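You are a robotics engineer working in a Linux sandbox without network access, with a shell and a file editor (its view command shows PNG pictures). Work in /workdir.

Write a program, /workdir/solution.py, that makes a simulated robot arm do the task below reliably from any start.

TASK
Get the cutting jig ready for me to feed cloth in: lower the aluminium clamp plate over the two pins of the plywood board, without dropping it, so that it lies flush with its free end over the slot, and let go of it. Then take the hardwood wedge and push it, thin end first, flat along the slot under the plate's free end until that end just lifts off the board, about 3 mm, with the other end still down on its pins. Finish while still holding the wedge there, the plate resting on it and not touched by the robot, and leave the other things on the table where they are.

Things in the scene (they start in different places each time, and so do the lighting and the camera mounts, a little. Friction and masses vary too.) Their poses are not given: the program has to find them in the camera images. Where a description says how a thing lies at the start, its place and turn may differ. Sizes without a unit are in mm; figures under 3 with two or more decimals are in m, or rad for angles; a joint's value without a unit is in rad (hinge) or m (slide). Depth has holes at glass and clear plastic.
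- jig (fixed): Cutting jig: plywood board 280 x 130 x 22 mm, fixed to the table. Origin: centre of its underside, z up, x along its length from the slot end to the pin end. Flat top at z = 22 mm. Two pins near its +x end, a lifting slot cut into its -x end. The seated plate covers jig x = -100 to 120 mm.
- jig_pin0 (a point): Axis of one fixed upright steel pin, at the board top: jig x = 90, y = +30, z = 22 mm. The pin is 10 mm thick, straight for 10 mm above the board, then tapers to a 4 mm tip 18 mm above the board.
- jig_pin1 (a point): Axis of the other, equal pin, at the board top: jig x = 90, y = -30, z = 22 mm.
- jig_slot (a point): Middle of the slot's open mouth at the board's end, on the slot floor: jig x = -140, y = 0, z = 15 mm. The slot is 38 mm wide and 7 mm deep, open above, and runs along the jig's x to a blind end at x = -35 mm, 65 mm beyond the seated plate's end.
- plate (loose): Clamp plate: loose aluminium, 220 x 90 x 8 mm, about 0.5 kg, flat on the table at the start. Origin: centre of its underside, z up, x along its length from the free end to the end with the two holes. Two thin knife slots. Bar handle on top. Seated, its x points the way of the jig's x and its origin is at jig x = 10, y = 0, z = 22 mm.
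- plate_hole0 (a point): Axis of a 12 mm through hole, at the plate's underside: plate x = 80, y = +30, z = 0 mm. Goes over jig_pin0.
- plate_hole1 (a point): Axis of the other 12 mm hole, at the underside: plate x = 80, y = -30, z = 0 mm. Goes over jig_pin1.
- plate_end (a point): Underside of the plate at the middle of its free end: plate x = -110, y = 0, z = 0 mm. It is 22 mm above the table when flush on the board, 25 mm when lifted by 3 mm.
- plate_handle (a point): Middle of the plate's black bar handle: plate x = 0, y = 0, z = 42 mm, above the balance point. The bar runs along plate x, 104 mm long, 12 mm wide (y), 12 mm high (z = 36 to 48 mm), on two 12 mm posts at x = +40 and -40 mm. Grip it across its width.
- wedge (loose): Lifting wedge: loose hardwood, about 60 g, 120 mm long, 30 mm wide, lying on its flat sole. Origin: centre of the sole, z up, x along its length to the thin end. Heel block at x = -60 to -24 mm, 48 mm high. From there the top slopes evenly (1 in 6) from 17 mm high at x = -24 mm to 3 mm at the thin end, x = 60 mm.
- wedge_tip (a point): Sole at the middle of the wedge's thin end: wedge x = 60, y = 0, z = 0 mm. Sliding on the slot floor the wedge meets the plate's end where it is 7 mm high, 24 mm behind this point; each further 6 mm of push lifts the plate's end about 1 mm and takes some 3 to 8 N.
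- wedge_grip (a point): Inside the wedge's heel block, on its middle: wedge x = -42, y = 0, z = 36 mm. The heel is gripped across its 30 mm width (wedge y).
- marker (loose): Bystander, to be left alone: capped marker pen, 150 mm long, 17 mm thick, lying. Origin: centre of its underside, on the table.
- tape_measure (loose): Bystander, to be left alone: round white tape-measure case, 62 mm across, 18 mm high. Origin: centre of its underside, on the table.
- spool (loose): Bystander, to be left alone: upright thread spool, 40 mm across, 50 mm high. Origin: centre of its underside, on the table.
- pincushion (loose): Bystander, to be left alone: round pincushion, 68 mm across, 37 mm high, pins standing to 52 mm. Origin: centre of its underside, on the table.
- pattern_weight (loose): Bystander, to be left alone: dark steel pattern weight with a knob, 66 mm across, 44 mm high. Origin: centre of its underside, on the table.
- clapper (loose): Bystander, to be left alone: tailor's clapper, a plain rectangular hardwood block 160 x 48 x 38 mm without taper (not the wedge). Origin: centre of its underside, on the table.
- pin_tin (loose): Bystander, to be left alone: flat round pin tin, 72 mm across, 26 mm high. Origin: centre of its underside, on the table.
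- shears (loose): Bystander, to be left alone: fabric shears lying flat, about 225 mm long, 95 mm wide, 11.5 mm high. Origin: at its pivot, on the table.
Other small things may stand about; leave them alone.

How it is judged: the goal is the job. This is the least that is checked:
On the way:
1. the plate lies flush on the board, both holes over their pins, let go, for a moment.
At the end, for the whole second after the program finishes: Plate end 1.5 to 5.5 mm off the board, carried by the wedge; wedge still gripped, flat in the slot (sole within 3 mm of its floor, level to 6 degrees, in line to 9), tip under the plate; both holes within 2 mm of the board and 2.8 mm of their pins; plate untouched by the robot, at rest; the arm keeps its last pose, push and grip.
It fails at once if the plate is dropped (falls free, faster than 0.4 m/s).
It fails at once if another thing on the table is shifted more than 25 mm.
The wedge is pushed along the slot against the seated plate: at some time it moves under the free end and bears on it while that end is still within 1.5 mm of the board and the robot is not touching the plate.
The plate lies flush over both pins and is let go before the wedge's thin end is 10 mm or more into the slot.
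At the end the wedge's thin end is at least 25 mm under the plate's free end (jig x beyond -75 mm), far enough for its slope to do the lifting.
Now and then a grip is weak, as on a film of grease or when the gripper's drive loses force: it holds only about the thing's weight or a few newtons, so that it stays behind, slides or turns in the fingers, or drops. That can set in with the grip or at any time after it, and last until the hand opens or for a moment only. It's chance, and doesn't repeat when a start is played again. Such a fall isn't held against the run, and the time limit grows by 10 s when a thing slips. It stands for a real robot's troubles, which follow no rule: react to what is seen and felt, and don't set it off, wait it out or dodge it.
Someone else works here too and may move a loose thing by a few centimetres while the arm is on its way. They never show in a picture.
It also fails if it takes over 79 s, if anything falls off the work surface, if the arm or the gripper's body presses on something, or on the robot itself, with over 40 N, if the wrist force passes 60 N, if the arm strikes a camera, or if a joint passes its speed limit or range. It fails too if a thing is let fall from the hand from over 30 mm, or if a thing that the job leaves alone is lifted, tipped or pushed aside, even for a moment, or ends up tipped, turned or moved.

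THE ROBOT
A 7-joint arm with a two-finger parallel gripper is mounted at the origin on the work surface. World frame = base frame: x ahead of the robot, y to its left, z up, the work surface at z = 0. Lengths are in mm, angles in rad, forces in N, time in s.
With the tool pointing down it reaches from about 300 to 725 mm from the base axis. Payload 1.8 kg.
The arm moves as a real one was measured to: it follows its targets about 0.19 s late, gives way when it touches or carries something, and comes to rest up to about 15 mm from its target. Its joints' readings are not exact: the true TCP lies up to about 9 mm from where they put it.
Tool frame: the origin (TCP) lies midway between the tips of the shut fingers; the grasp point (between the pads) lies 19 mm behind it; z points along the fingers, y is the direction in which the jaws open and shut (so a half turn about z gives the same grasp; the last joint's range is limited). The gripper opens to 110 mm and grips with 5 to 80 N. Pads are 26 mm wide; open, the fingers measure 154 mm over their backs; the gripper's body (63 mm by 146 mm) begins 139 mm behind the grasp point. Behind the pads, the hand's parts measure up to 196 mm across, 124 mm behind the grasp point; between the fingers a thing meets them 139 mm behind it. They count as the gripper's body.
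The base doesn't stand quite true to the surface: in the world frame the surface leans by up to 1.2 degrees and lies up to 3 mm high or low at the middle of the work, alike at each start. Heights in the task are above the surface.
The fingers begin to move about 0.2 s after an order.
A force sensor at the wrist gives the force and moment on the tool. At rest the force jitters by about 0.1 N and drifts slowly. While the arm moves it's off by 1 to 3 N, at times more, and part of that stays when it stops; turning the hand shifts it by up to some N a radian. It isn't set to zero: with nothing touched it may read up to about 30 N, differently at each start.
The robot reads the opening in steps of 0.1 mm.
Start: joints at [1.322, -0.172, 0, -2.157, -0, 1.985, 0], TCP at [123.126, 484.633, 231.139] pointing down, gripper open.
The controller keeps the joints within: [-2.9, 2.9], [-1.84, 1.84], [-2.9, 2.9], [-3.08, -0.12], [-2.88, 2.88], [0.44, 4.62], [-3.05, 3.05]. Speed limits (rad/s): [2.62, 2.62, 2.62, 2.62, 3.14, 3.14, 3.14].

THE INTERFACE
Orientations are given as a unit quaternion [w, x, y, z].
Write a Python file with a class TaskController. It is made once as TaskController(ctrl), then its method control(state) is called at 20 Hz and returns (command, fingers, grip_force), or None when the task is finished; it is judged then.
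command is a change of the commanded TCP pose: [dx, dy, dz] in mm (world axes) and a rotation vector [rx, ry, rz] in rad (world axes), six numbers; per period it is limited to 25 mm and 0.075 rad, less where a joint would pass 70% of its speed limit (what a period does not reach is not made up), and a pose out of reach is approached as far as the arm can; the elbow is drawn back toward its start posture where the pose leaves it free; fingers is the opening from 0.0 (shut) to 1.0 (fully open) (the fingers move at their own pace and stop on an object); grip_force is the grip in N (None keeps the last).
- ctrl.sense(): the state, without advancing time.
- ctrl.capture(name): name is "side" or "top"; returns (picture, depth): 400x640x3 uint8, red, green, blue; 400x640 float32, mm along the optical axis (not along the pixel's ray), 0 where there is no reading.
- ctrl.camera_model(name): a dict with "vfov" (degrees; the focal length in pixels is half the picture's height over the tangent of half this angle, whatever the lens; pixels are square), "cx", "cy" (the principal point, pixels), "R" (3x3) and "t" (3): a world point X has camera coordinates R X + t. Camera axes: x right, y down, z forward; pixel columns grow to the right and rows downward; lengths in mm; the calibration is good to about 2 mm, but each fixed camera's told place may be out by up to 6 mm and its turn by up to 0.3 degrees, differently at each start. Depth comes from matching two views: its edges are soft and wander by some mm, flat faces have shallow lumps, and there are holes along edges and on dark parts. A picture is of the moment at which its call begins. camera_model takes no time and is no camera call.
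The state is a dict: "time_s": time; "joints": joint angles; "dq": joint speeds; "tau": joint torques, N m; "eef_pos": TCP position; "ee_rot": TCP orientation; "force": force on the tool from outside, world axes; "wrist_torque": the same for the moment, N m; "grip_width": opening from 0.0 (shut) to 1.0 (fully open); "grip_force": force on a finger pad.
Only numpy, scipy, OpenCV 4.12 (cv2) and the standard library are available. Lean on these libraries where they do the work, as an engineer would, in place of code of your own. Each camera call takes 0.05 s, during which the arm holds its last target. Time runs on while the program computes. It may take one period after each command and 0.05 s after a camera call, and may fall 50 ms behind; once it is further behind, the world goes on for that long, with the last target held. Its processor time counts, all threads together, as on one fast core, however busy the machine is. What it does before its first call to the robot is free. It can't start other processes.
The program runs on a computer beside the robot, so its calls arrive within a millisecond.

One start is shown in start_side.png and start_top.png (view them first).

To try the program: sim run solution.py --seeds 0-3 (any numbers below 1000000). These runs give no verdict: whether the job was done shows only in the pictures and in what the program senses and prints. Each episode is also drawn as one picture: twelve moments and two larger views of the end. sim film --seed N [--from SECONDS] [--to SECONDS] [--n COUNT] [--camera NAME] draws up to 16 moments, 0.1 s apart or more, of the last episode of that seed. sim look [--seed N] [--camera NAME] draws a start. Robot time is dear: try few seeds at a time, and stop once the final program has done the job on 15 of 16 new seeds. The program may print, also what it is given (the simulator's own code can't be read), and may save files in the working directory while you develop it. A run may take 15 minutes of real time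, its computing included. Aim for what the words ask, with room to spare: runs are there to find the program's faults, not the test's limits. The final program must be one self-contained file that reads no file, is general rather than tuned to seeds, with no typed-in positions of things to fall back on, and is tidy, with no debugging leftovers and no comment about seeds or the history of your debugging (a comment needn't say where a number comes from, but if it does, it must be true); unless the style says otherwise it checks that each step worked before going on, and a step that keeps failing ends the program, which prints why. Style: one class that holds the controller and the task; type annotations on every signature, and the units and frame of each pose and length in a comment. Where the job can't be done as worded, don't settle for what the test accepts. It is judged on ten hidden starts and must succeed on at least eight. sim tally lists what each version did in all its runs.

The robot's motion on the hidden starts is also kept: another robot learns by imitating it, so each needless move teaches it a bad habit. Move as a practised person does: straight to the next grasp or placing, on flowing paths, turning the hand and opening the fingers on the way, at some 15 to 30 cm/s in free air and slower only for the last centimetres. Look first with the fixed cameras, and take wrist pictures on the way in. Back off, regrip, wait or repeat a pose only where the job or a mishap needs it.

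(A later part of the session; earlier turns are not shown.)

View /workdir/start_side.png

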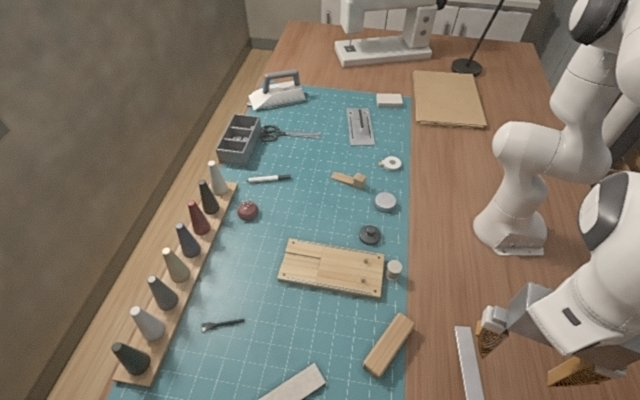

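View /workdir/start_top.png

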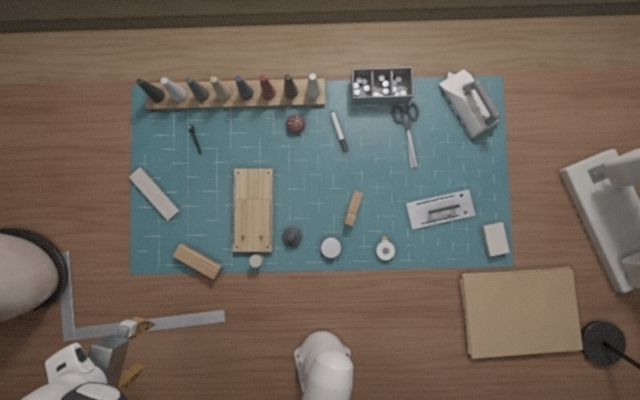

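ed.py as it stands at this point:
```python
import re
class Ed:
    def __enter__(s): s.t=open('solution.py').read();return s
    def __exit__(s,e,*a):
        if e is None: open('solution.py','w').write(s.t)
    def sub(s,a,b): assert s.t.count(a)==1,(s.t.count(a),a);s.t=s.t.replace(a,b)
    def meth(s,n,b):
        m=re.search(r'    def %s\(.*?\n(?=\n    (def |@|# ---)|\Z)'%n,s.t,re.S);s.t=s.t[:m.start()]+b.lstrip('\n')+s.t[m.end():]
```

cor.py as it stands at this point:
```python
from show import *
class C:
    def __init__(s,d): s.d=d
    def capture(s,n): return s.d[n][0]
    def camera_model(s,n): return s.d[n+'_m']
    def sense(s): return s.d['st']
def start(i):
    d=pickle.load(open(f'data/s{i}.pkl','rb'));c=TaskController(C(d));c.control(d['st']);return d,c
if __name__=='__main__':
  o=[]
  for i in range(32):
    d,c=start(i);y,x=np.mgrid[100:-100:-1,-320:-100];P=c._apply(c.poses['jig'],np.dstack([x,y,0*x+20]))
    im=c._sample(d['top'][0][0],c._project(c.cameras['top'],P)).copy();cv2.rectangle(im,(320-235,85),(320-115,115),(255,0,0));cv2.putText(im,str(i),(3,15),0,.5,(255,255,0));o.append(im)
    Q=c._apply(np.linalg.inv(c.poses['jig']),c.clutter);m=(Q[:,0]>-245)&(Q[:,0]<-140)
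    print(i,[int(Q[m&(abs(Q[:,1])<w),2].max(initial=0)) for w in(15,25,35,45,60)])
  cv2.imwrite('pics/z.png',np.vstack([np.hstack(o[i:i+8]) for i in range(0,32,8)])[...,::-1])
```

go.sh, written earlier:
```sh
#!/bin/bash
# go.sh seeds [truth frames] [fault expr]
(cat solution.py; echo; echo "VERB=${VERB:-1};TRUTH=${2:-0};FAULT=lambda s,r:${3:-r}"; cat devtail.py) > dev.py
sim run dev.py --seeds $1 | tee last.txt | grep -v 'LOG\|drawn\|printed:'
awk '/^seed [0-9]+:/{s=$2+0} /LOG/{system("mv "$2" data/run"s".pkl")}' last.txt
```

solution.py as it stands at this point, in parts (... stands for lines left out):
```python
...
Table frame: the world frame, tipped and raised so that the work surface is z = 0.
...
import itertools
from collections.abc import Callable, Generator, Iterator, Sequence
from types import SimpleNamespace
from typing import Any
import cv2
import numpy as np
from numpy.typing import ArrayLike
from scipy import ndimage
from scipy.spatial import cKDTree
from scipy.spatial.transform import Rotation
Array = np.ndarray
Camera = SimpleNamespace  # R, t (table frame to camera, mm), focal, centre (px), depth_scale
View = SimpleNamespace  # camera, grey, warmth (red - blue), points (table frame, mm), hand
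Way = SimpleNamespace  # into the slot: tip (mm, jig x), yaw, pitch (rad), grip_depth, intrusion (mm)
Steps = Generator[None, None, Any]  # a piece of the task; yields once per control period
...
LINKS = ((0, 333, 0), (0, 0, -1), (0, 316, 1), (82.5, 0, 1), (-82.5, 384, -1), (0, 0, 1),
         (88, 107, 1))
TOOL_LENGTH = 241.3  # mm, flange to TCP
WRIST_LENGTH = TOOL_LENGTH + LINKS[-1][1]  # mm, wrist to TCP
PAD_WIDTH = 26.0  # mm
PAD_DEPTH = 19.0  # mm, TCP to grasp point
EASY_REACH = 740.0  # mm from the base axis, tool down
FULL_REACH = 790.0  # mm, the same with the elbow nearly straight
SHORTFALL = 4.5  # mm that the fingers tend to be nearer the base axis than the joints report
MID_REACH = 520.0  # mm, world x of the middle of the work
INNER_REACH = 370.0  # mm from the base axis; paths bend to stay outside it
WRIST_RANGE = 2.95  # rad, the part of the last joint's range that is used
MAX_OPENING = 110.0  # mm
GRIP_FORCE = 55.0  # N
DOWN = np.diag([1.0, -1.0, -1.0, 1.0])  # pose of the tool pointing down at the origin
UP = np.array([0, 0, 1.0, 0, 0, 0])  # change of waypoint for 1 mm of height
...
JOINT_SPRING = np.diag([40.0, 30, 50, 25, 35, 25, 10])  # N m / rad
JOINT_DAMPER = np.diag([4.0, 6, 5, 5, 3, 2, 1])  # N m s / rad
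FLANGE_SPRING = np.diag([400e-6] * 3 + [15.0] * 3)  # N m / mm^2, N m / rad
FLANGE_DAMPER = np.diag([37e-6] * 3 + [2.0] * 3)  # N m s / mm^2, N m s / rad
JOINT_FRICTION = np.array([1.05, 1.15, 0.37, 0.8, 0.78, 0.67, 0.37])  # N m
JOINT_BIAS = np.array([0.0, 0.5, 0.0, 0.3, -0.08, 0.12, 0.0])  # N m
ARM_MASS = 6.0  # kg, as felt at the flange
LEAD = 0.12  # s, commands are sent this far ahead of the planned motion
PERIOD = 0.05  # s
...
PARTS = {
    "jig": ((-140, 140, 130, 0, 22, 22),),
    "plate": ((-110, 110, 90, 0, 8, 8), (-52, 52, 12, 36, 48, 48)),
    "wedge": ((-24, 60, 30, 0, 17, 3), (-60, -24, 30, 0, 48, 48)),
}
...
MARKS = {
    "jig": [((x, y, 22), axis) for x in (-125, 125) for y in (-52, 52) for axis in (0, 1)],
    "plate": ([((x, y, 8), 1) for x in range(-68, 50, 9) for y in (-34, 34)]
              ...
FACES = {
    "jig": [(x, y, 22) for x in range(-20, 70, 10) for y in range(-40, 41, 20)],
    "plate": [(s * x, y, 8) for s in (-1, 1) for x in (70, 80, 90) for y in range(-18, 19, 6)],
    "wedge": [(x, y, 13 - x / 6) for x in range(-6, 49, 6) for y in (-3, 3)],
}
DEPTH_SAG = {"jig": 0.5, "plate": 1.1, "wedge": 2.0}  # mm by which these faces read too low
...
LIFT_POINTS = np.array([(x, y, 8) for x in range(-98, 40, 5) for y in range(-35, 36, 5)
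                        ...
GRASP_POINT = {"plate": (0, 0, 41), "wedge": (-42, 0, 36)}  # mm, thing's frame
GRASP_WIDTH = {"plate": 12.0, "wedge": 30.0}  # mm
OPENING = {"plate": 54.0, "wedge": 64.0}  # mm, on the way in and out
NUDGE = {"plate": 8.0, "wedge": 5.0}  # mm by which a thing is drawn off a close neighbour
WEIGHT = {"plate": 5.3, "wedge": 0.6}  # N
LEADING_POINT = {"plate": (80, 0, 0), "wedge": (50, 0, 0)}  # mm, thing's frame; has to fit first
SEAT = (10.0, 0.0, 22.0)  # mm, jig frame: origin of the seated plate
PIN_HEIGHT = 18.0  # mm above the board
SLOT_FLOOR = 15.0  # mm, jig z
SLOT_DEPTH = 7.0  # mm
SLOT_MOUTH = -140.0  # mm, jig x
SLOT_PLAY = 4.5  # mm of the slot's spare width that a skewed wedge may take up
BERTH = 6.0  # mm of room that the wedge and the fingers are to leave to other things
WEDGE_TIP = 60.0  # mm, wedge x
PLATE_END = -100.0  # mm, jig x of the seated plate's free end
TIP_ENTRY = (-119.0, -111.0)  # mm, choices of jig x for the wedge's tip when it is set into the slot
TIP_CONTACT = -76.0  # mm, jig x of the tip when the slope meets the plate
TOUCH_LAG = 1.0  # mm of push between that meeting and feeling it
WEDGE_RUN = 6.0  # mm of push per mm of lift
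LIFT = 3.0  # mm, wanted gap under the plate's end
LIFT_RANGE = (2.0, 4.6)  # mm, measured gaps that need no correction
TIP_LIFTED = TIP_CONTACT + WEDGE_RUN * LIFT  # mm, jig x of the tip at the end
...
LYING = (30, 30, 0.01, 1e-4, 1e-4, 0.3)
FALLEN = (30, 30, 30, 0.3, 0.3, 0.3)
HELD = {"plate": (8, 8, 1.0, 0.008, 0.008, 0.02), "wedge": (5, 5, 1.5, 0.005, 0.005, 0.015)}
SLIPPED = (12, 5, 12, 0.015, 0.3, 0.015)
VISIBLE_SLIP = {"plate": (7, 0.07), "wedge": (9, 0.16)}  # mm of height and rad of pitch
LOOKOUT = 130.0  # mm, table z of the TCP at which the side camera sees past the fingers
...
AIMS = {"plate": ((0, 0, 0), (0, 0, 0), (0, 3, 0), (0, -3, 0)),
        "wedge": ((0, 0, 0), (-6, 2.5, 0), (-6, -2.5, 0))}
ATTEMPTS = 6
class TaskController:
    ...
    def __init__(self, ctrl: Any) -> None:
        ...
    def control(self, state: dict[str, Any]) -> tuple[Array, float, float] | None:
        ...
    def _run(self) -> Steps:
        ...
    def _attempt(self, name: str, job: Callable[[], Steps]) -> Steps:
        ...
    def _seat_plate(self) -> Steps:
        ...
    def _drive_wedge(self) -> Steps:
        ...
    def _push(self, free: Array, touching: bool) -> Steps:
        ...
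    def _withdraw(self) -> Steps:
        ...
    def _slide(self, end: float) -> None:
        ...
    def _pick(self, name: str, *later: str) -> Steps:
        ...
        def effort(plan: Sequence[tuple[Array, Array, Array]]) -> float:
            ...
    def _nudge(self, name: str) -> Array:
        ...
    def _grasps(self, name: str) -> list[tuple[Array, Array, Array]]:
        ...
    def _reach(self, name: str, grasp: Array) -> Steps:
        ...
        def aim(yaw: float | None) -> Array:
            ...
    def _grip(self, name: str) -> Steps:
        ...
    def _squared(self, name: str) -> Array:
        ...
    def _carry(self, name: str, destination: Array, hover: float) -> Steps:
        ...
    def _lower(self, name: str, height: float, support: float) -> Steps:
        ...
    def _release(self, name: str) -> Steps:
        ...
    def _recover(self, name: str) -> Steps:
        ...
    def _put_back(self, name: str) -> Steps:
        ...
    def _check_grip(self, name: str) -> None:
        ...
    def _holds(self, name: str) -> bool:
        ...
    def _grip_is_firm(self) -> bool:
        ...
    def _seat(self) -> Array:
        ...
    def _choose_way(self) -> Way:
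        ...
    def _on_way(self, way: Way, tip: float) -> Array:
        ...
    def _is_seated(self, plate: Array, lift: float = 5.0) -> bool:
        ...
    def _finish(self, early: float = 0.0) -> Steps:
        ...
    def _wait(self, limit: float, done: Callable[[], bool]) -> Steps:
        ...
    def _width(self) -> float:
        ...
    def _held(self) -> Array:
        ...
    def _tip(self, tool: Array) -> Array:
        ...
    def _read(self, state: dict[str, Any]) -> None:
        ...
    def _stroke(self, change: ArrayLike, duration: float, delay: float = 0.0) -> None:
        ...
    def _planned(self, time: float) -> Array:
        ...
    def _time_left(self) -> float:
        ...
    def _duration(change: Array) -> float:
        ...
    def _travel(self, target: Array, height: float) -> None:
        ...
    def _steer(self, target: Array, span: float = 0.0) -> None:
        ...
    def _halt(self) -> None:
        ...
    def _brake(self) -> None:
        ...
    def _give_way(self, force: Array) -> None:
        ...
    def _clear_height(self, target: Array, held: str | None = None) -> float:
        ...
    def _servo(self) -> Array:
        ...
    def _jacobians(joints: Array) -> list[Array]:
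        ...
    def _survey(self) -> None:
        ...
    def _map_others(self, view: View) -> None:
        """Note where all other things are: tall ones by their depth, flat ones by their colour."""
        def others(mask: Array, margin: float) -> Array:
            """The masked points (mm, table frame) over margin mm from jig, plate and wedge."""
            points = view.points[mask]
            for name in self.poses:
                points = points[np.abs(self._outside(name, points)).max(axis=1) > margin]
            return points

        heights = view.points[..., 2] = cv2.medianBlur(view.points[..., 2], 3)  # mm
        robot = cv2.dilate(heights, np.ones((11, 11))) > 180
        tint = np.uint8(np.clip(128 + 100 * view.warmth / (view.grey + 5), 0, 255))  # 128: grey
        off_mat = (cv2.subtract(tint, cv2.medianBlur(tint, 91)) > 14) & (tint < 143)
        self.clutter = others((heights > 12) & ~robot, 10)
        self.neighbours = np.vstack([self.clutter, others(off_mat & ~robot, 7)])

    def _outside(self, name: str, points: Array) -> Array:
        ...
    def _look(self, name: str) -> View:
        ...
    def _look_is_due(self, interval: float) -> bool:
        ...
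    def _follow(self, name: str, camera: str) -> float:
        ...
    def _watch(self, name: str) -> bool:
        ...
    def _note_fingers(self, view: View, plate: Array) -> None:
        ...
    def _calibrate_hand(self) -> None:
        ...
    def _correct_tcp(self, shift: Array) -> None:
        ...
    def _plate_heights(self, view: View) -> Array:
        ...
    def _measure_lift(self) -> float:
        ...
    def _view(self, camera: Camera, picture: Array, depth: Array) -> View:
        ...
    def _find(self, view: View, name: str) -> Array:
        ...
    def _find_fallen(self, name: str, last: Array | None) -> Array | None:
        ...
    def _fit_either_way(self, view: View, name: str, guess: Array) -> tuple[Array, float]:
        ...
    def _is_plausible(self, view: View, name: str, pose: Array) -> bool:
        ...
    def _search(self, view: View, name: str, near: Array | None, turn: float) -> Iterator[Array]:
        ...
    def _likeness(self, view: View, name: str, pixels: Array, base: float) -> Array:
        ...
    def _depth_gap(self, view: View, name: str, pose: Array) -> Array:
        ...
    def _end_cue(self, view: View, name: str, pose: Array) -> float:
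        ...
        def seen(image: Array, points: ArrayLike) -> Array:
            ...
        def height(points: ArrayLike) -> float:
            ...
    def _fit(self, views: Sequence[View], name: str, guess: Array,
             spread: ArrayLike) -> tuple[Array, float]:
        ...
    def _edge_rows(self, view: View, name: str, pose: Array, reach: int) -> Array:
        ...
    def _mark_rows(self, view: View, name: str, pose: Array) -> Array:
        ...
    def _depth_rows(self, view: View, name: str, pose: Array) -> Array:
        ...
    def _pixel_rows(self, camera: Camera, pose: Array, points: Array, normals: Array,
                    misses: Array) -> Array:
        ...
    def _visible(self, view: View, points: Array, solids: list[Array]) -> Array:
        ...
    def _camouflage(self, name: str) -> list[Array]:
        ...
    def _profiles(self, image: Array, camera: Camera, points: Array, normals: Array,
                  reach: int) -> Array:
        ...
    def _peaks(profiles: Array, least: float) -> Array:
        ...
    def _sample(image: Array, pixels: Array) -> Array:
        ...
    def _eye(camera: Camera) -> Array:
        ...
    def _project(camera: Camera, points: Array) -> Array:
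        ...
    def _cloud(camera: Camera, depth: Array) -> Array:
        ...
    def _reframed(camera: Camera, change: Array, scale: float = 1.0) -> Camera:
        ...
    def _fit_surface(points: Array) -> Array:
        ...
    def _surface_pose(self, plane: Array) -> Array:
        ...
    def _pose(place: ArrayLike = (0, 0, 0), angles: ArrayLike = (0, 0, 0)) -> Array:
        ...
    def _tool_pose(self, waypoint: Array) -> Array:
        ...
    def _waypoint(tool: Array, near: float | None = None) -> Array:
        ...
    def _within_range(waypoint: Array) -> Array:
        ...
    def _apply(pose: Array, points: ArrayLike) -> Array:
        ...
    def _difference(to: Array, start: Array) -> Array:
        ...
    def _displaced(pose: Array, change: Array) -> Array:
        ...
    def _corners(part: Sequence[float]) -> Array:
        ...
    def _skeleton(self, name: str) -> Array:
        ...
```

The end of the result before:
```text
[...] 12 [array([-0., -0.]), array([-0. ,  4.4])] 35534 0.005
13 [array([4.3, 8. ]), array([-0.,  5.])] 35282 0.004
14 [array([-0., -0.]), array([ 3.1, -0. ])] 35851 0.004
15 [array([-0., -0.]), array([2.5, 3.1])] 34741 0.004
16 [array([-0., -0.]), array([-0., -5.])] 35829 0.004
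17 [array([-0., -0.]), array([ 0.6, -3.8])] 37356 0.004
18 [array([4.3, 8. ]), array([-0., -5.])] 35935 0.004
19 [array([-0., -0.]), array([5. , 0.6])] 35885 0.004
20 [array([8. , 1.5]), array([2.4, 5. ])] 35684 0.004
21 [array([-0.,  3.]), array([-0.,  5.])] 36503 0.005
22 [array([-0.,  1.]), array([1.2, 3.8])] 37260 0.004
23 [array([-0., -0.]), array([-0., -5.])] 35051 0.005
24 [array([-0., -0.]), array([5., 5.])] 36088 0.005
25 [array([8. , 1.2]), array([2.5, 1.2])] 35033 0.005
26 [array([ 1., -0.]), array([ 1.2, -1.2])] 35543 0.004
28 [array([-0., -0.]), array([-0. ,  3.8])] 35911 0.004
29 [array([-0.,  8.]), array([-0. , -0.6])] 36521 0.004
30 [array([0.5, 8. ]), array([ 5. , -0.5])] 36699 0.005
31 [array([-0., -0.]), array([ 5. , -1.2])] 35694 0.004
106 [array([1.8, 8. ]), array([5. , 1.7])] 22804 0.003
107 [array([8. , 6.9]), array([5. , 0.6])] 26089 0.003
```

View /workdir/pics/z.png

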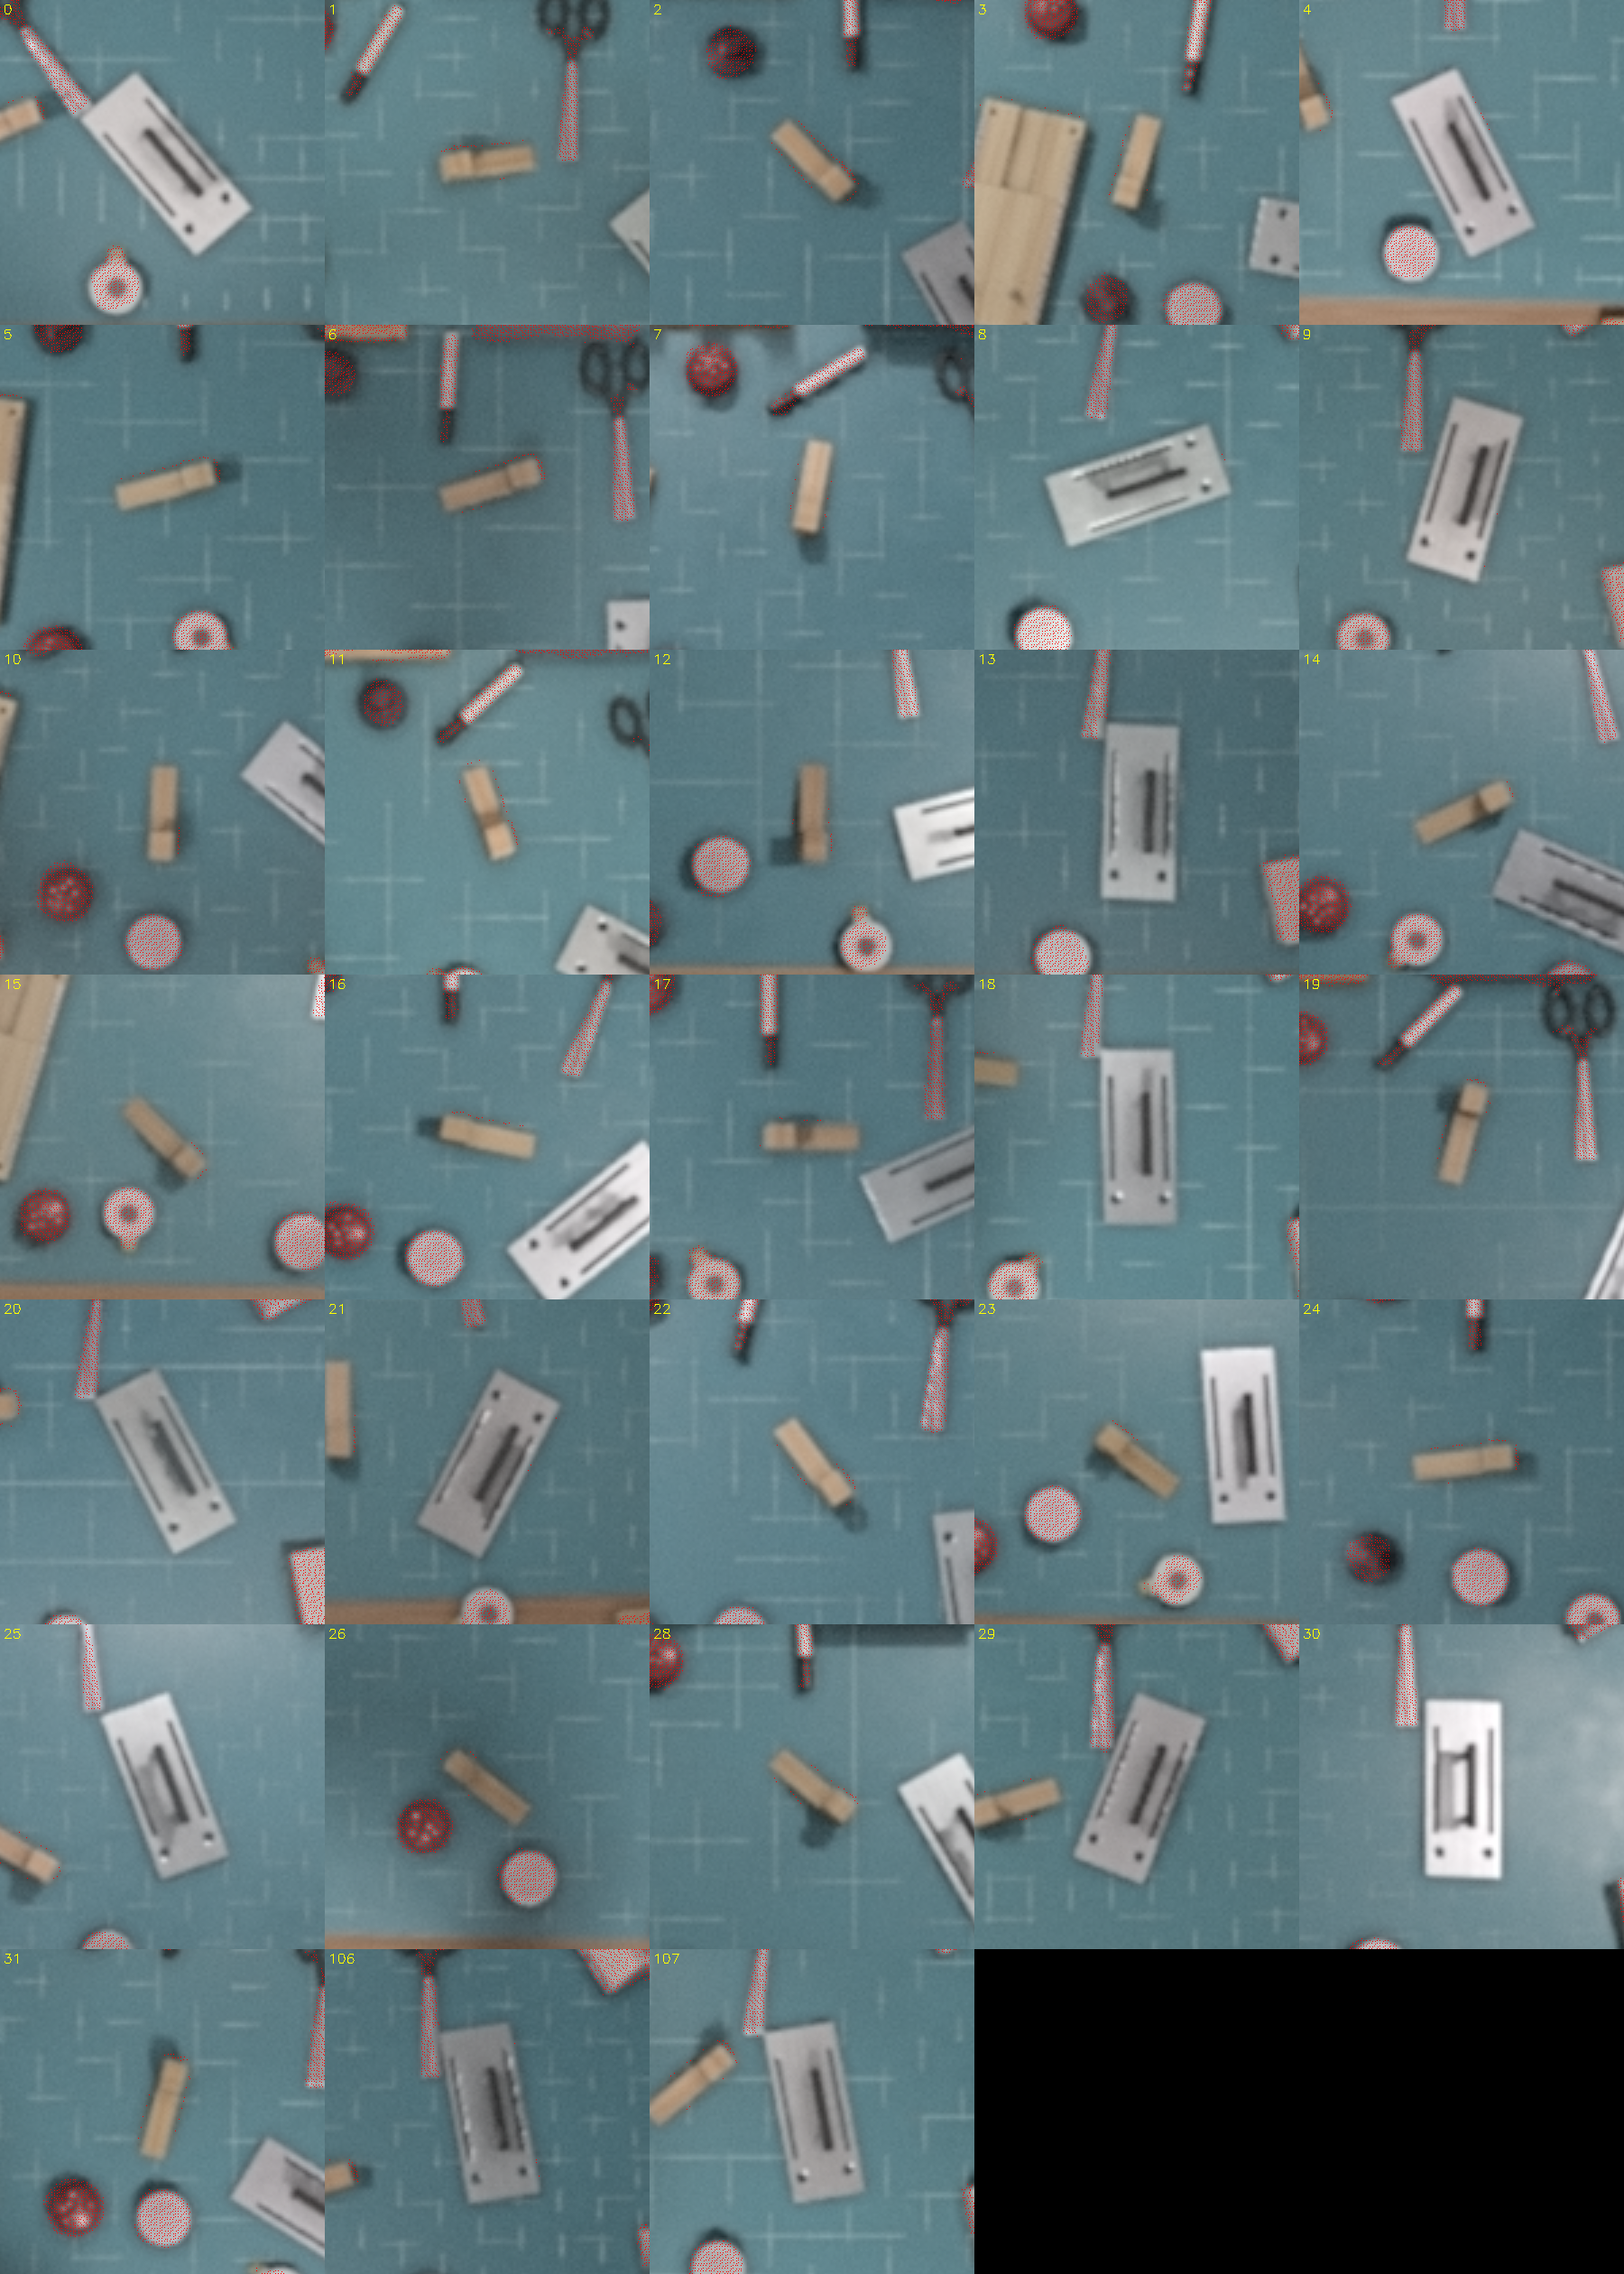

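```bash
cd /workdir && python3 - <<'E'
from ed import Ed
with Ed() as e:
    e.sub('''        self.clutter = others(''','''        off_mat = ndimage.binary_opening(off_mat, np.ones((3, 3)))  # without colour fringes
        self.clutter = others(''')
E
python3 - <<'E'
from cor import *
for i in range(32):
    d,c=start(i);n=[c._nudge(k) for k in('plate','wedge')]
    if np.abs(n).max()>1: print(i,n)
E
./go.sh 106; VERB=0 ./go.sh 107; VERB=2 ./go.sh 18; sim tally | tail -4; python3 chk.py 106 107 18
```

```text
0 [array([8. , 0.1]), array([0.6, 0.1])]
3 [array([-0., -0.]), array([-0. , -3.1])]
4 [array([-0., -7.]), array([-0.6,  1.9])]
5 [array([-0., -0.]), array([3.7, 5. ])]
6 [array([-0., -0.]), array([4.3, 3. ])]
7 [array([-0.,  1.]), array([-0. , -1.2])]
8 [array([-2., -0.]), array([-0.6,  1.2])]
9 [array([-0., -2.]), array([ 4.5, -1.6])]
11 [array([-0., -0.]), array([-1.2,  0.6])]
12 [array([-0., -0.]), array([-0. ,  4.4])]
13 [array([4.3, 8. ]), array([-0.,  5.])]
14 [array([-0., -0.]), array([ 1.2, -0. ])]
16 [array([-0., -0.]), array([-0., -5.])]
17 [array([-0., -0.]), array([ 0.6, -2.5])]
18 [array([4.3, 8. ]), array([-0., -5.])]
19 [array([-0., -0.]), array([ 3.8, -0.6])]
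20 [array([8. , 1.5]), array([ 0.2, -0. ])]
21 [array([-0.,  3.]), array([-0. ,  2.5])]
22 [array([-0.,  1.]), array([-0. ,  2.5])]
24 [array([-0., -0.]), array([4.4, 5. ])]
25 [array([8. , 1.2]), array([1.2, 0.6])]
28 [array([-0., -0.]), array([-0. ,  2.5])]
29 [array([-0.,  8.]), array([-0. ,  0.6])]
30 [array([0.5, 8. ]), array([ 5. , -2.2])]
seed 106: ran (21.17 s, 0.57 s of it while the program computed)
  peaks (forces smoothed over 0.04 s; joint_speed as a share of its limit): {'wrist_N': 8.02, 'joint_speed': 0.43}
      9.97 down plate [10.7 -0.5 22.2  0.1 -0.1 -0. ] kin [ 7.  -0.4 21.8 -0.4  0.  -0.3] w 9.3
      16.98 down wedge [-179.2    0.5   14.9   -0.     0.     0.1] kin [-179.5    1.5   15.8   -0.2    0.     0.1] w 27.8
      19.18 pushed [-117.     0.7   15.3   -0.     0.1    0.1] kin [-117.     1.7   16.2   -0.1    0.1    0.1] w 27.8
    The plate's end is 2.9 mm off the board.
    Done: the plate is on its pins and its free end rests on the wedge.
      cal [-3.   0.6 -0. ] [-119.     0.     0.    19.   -11.6]
1 run
seed 107: ran (23.34 s, 0.54 s of it while the program computed)
  peaks (forces smoothed over 0.04 s; joint_speed as a share of its limit): {'wrist_N': 9.75, 'joint_speed': 0.27}
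    The plate's end is 3.1 mm off the board.
    Done: the plate is on its pins and its free end rests on the wedge.
      cal [-1.4 -5.1 -0. ] [-119.    0.    0.   19.  -inf]
1 run
seed 18: ran (22.35 s, 0.5 s of it while the program computed)
  peaks (forces smoothed over 0.04 s; joint_speed as a share of its limit): {'wrist_N': 8.85, 'joint_speed': 0.59}; upsets: ['wedge was moved 35 mm at 3.5 s']
      6.00 picked plate [ 62.  556.4  -0.   -2.8   0.   -0.2] kin [ 62.  556.4  -0.   -2.8   0.   -0.2] w 9.3
      9.25 hover plate [ 9.7 -1.7 52.2  0.3  0.1 -0.2] kin [ 6.6  1.2 51.1  0.1  0.2 -0.2] w 9.3
      10.40 down plate [ 9.2 -0.1 21.6 -0.   0.2  0.1] kin [ 6.   2.7 20.4 -0.3  0.3  0. ] w 9.3
      10.40 release plate [ 8.7 -1.2 22.4 -0.8  0.4 -0.2] kin [ 8.3 -1.1 20.4 -0.3  0.3  0. ] w 9.3
      11.35 follow wedge top 36.4
      14.35 picked wedge [-67.8 329.3   0.   82.2  -0.    0.1] kin [-67.8 329.3   0.   82.2  -0.    0.1] w 27.8
      17.20 hover wedge [-179.5    1.5   33.6   -0.1    0.1    0.1] kin [-183.1    3.6   32.7   -0.2    0.1    0.1] w 27.8
      18.20 down wedge [-179.5    0.2   13.3   -0.     0.     0. ] kin [-183.1    2.3   12.5   -0.1    0.     0. ] w 27.8
      20.40 pushed [-116.7    0.6   15.2   -0.     0.1   -0. ] kin [-123.5    2.7   14.4   -0.1    0.1   -0. ] w 27.8
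    The plate's end is 3.1 mm off the board.
    Done: the plate is on its pins and its free end rests on the wedge.
      cal [-2.5  3.7 -0. ] [-119.    0.    0.   19.  -inf]
1 run
version 26, dev.py: 1 runs, on seeds 106; peak wrist force 8 N, highest fall 0 mm, largest shift of a thing to be left alone 0 mm
version 27, dev.py: 1 runs, on seeds 107; peak wrist force 10 N, highest fall 0 mm, largest shift of a thing to be left alone 0 mm
version 28, dev.py: 1 runs, on seeds 18; peak wrist force 9 N, highest fall 0 mm, largest shift of a thing to be left alone 0 mm
The program as it stands hasn't run.
106 t 19.2 lift 3.1 holes [91.6 -3.6 22.9 -0.1] grip 55 bystanders 7 max px [0. 1.] q7 1.00
107 t 21.4 lift 2.7 holes [90.3 -1.3 22.5 -0.2] grip 55 bystanders 5 max px [0. 1.] q7 0.92
18 t 20.4 lift 3.3 holes [90.3 -3.2 22.3 -0.1] grip 55 bystanders 7 max px [0.2 1. ] q7 1.78
```

```bash
cd /workdir && python3 - <<'E'
from ed import Ed
with Ed() as e:
    e.sub('''                points = points[np.abs(self._outside(name, points)).max(axis=1) > margin]
''','''                smear = 8.0 * (name == "wedge")  # mm; depth spreads its tall, narrow heel
                points = points[np.abs(self._outside(name, points)).max(axis=1) > margin + smear]
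''')
E
python3 - <<'E'
from cor import *
for i in range(32):
    d,c=start(i);n=c._nudge('wedge')
    if np.abs(n).max()>1: print(i,n)
for i in (106,107,18,32,33,15,3,21):
    d,c=load(i);s=d['shots'][-1];print(i,rel(c,c._fit([vw(c,s)],'plate',c._seat(),HELD['plate'])[0]@c._pose((80,0,0))))
E
sim run solution.py --seeds 200-203 | grep -v 'drawn\|printed'; sim tally | tail -1
```

```text
106 [90.8 -3.3 22.2  0.1  0.2 -0.4]
107 [90.5 -1.2 22.2 -0.5  0.1 -0.3]
18 [90.  -3.  22.1 -0.8  0.3 -0.4]
32 [89.8 -1.7 21.4 -0.3  0.3 -0.3]
33 [90.1 -2.2 22.7 -0.6  0.2 -0.4]
15 [92.4 -1.6 22.2 -0.4  0.2 -0.2]
3 [90.7 -1.5 21.7 -0.4  0.4 -0.3]
21 [90.1 -0.6 22.4 -0.2  0.2 -0.1]
seed 200: ran (23.97 s, 0.57 s of it while the program computed)
  peaks (forces smoothed over 0.04 s; joint_speed as a share of its limit): {'wrist_N': 7.35, 'joint_speed': 0.63}
    The plate's end is 3.3 mm off the board.
    Done: the plate is on its pins and its free end rests on the wedge.
seed 201: ran (21.61 s, 0.51 s of it while the program computed)
  peaks (forces smoothed over 0.04 s; joint_speed as a share of its limit): {'wrist_N': 8.18, 'joint_speed': 0.41}
    The plate's end is 3.1 mm off the board.
    Done: the plate is on its pins and its free end rests on the wedge.
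seed 202: ran (23.13 s, 0.53 s of it while the program computed)
  peaks (forces smoothed over 0.04 s; joint_speed as a share of its limit): {'wrist_N': 8.12, 'joint_speed': 0.4}
    The plate's end is 2.5 mm off the board.
    Done: the plate is on its pins and its free end rests on the wedge.
seed 203: ran (20.32 s, 0.52 s of it while the program computed)
  peaks (forces smoothed over 0.04 s; joint_speed as a share of its limit): {'wrist_N': 8.11, 'joint_speed': 0.62}; upsets: ['plate was moved 23 mm at 3.7 s']
    The plate's end is 2.8 mm off the board.
    Done: the plate is on its pins and its free end rests on the wedge.
4 run
version 29, solution.py as it stands: 4 runs, on seeds 200-203; peak wrist force 8 N, highest fall 0 mm, largest shift of a thing to be left alone 0 mm
```

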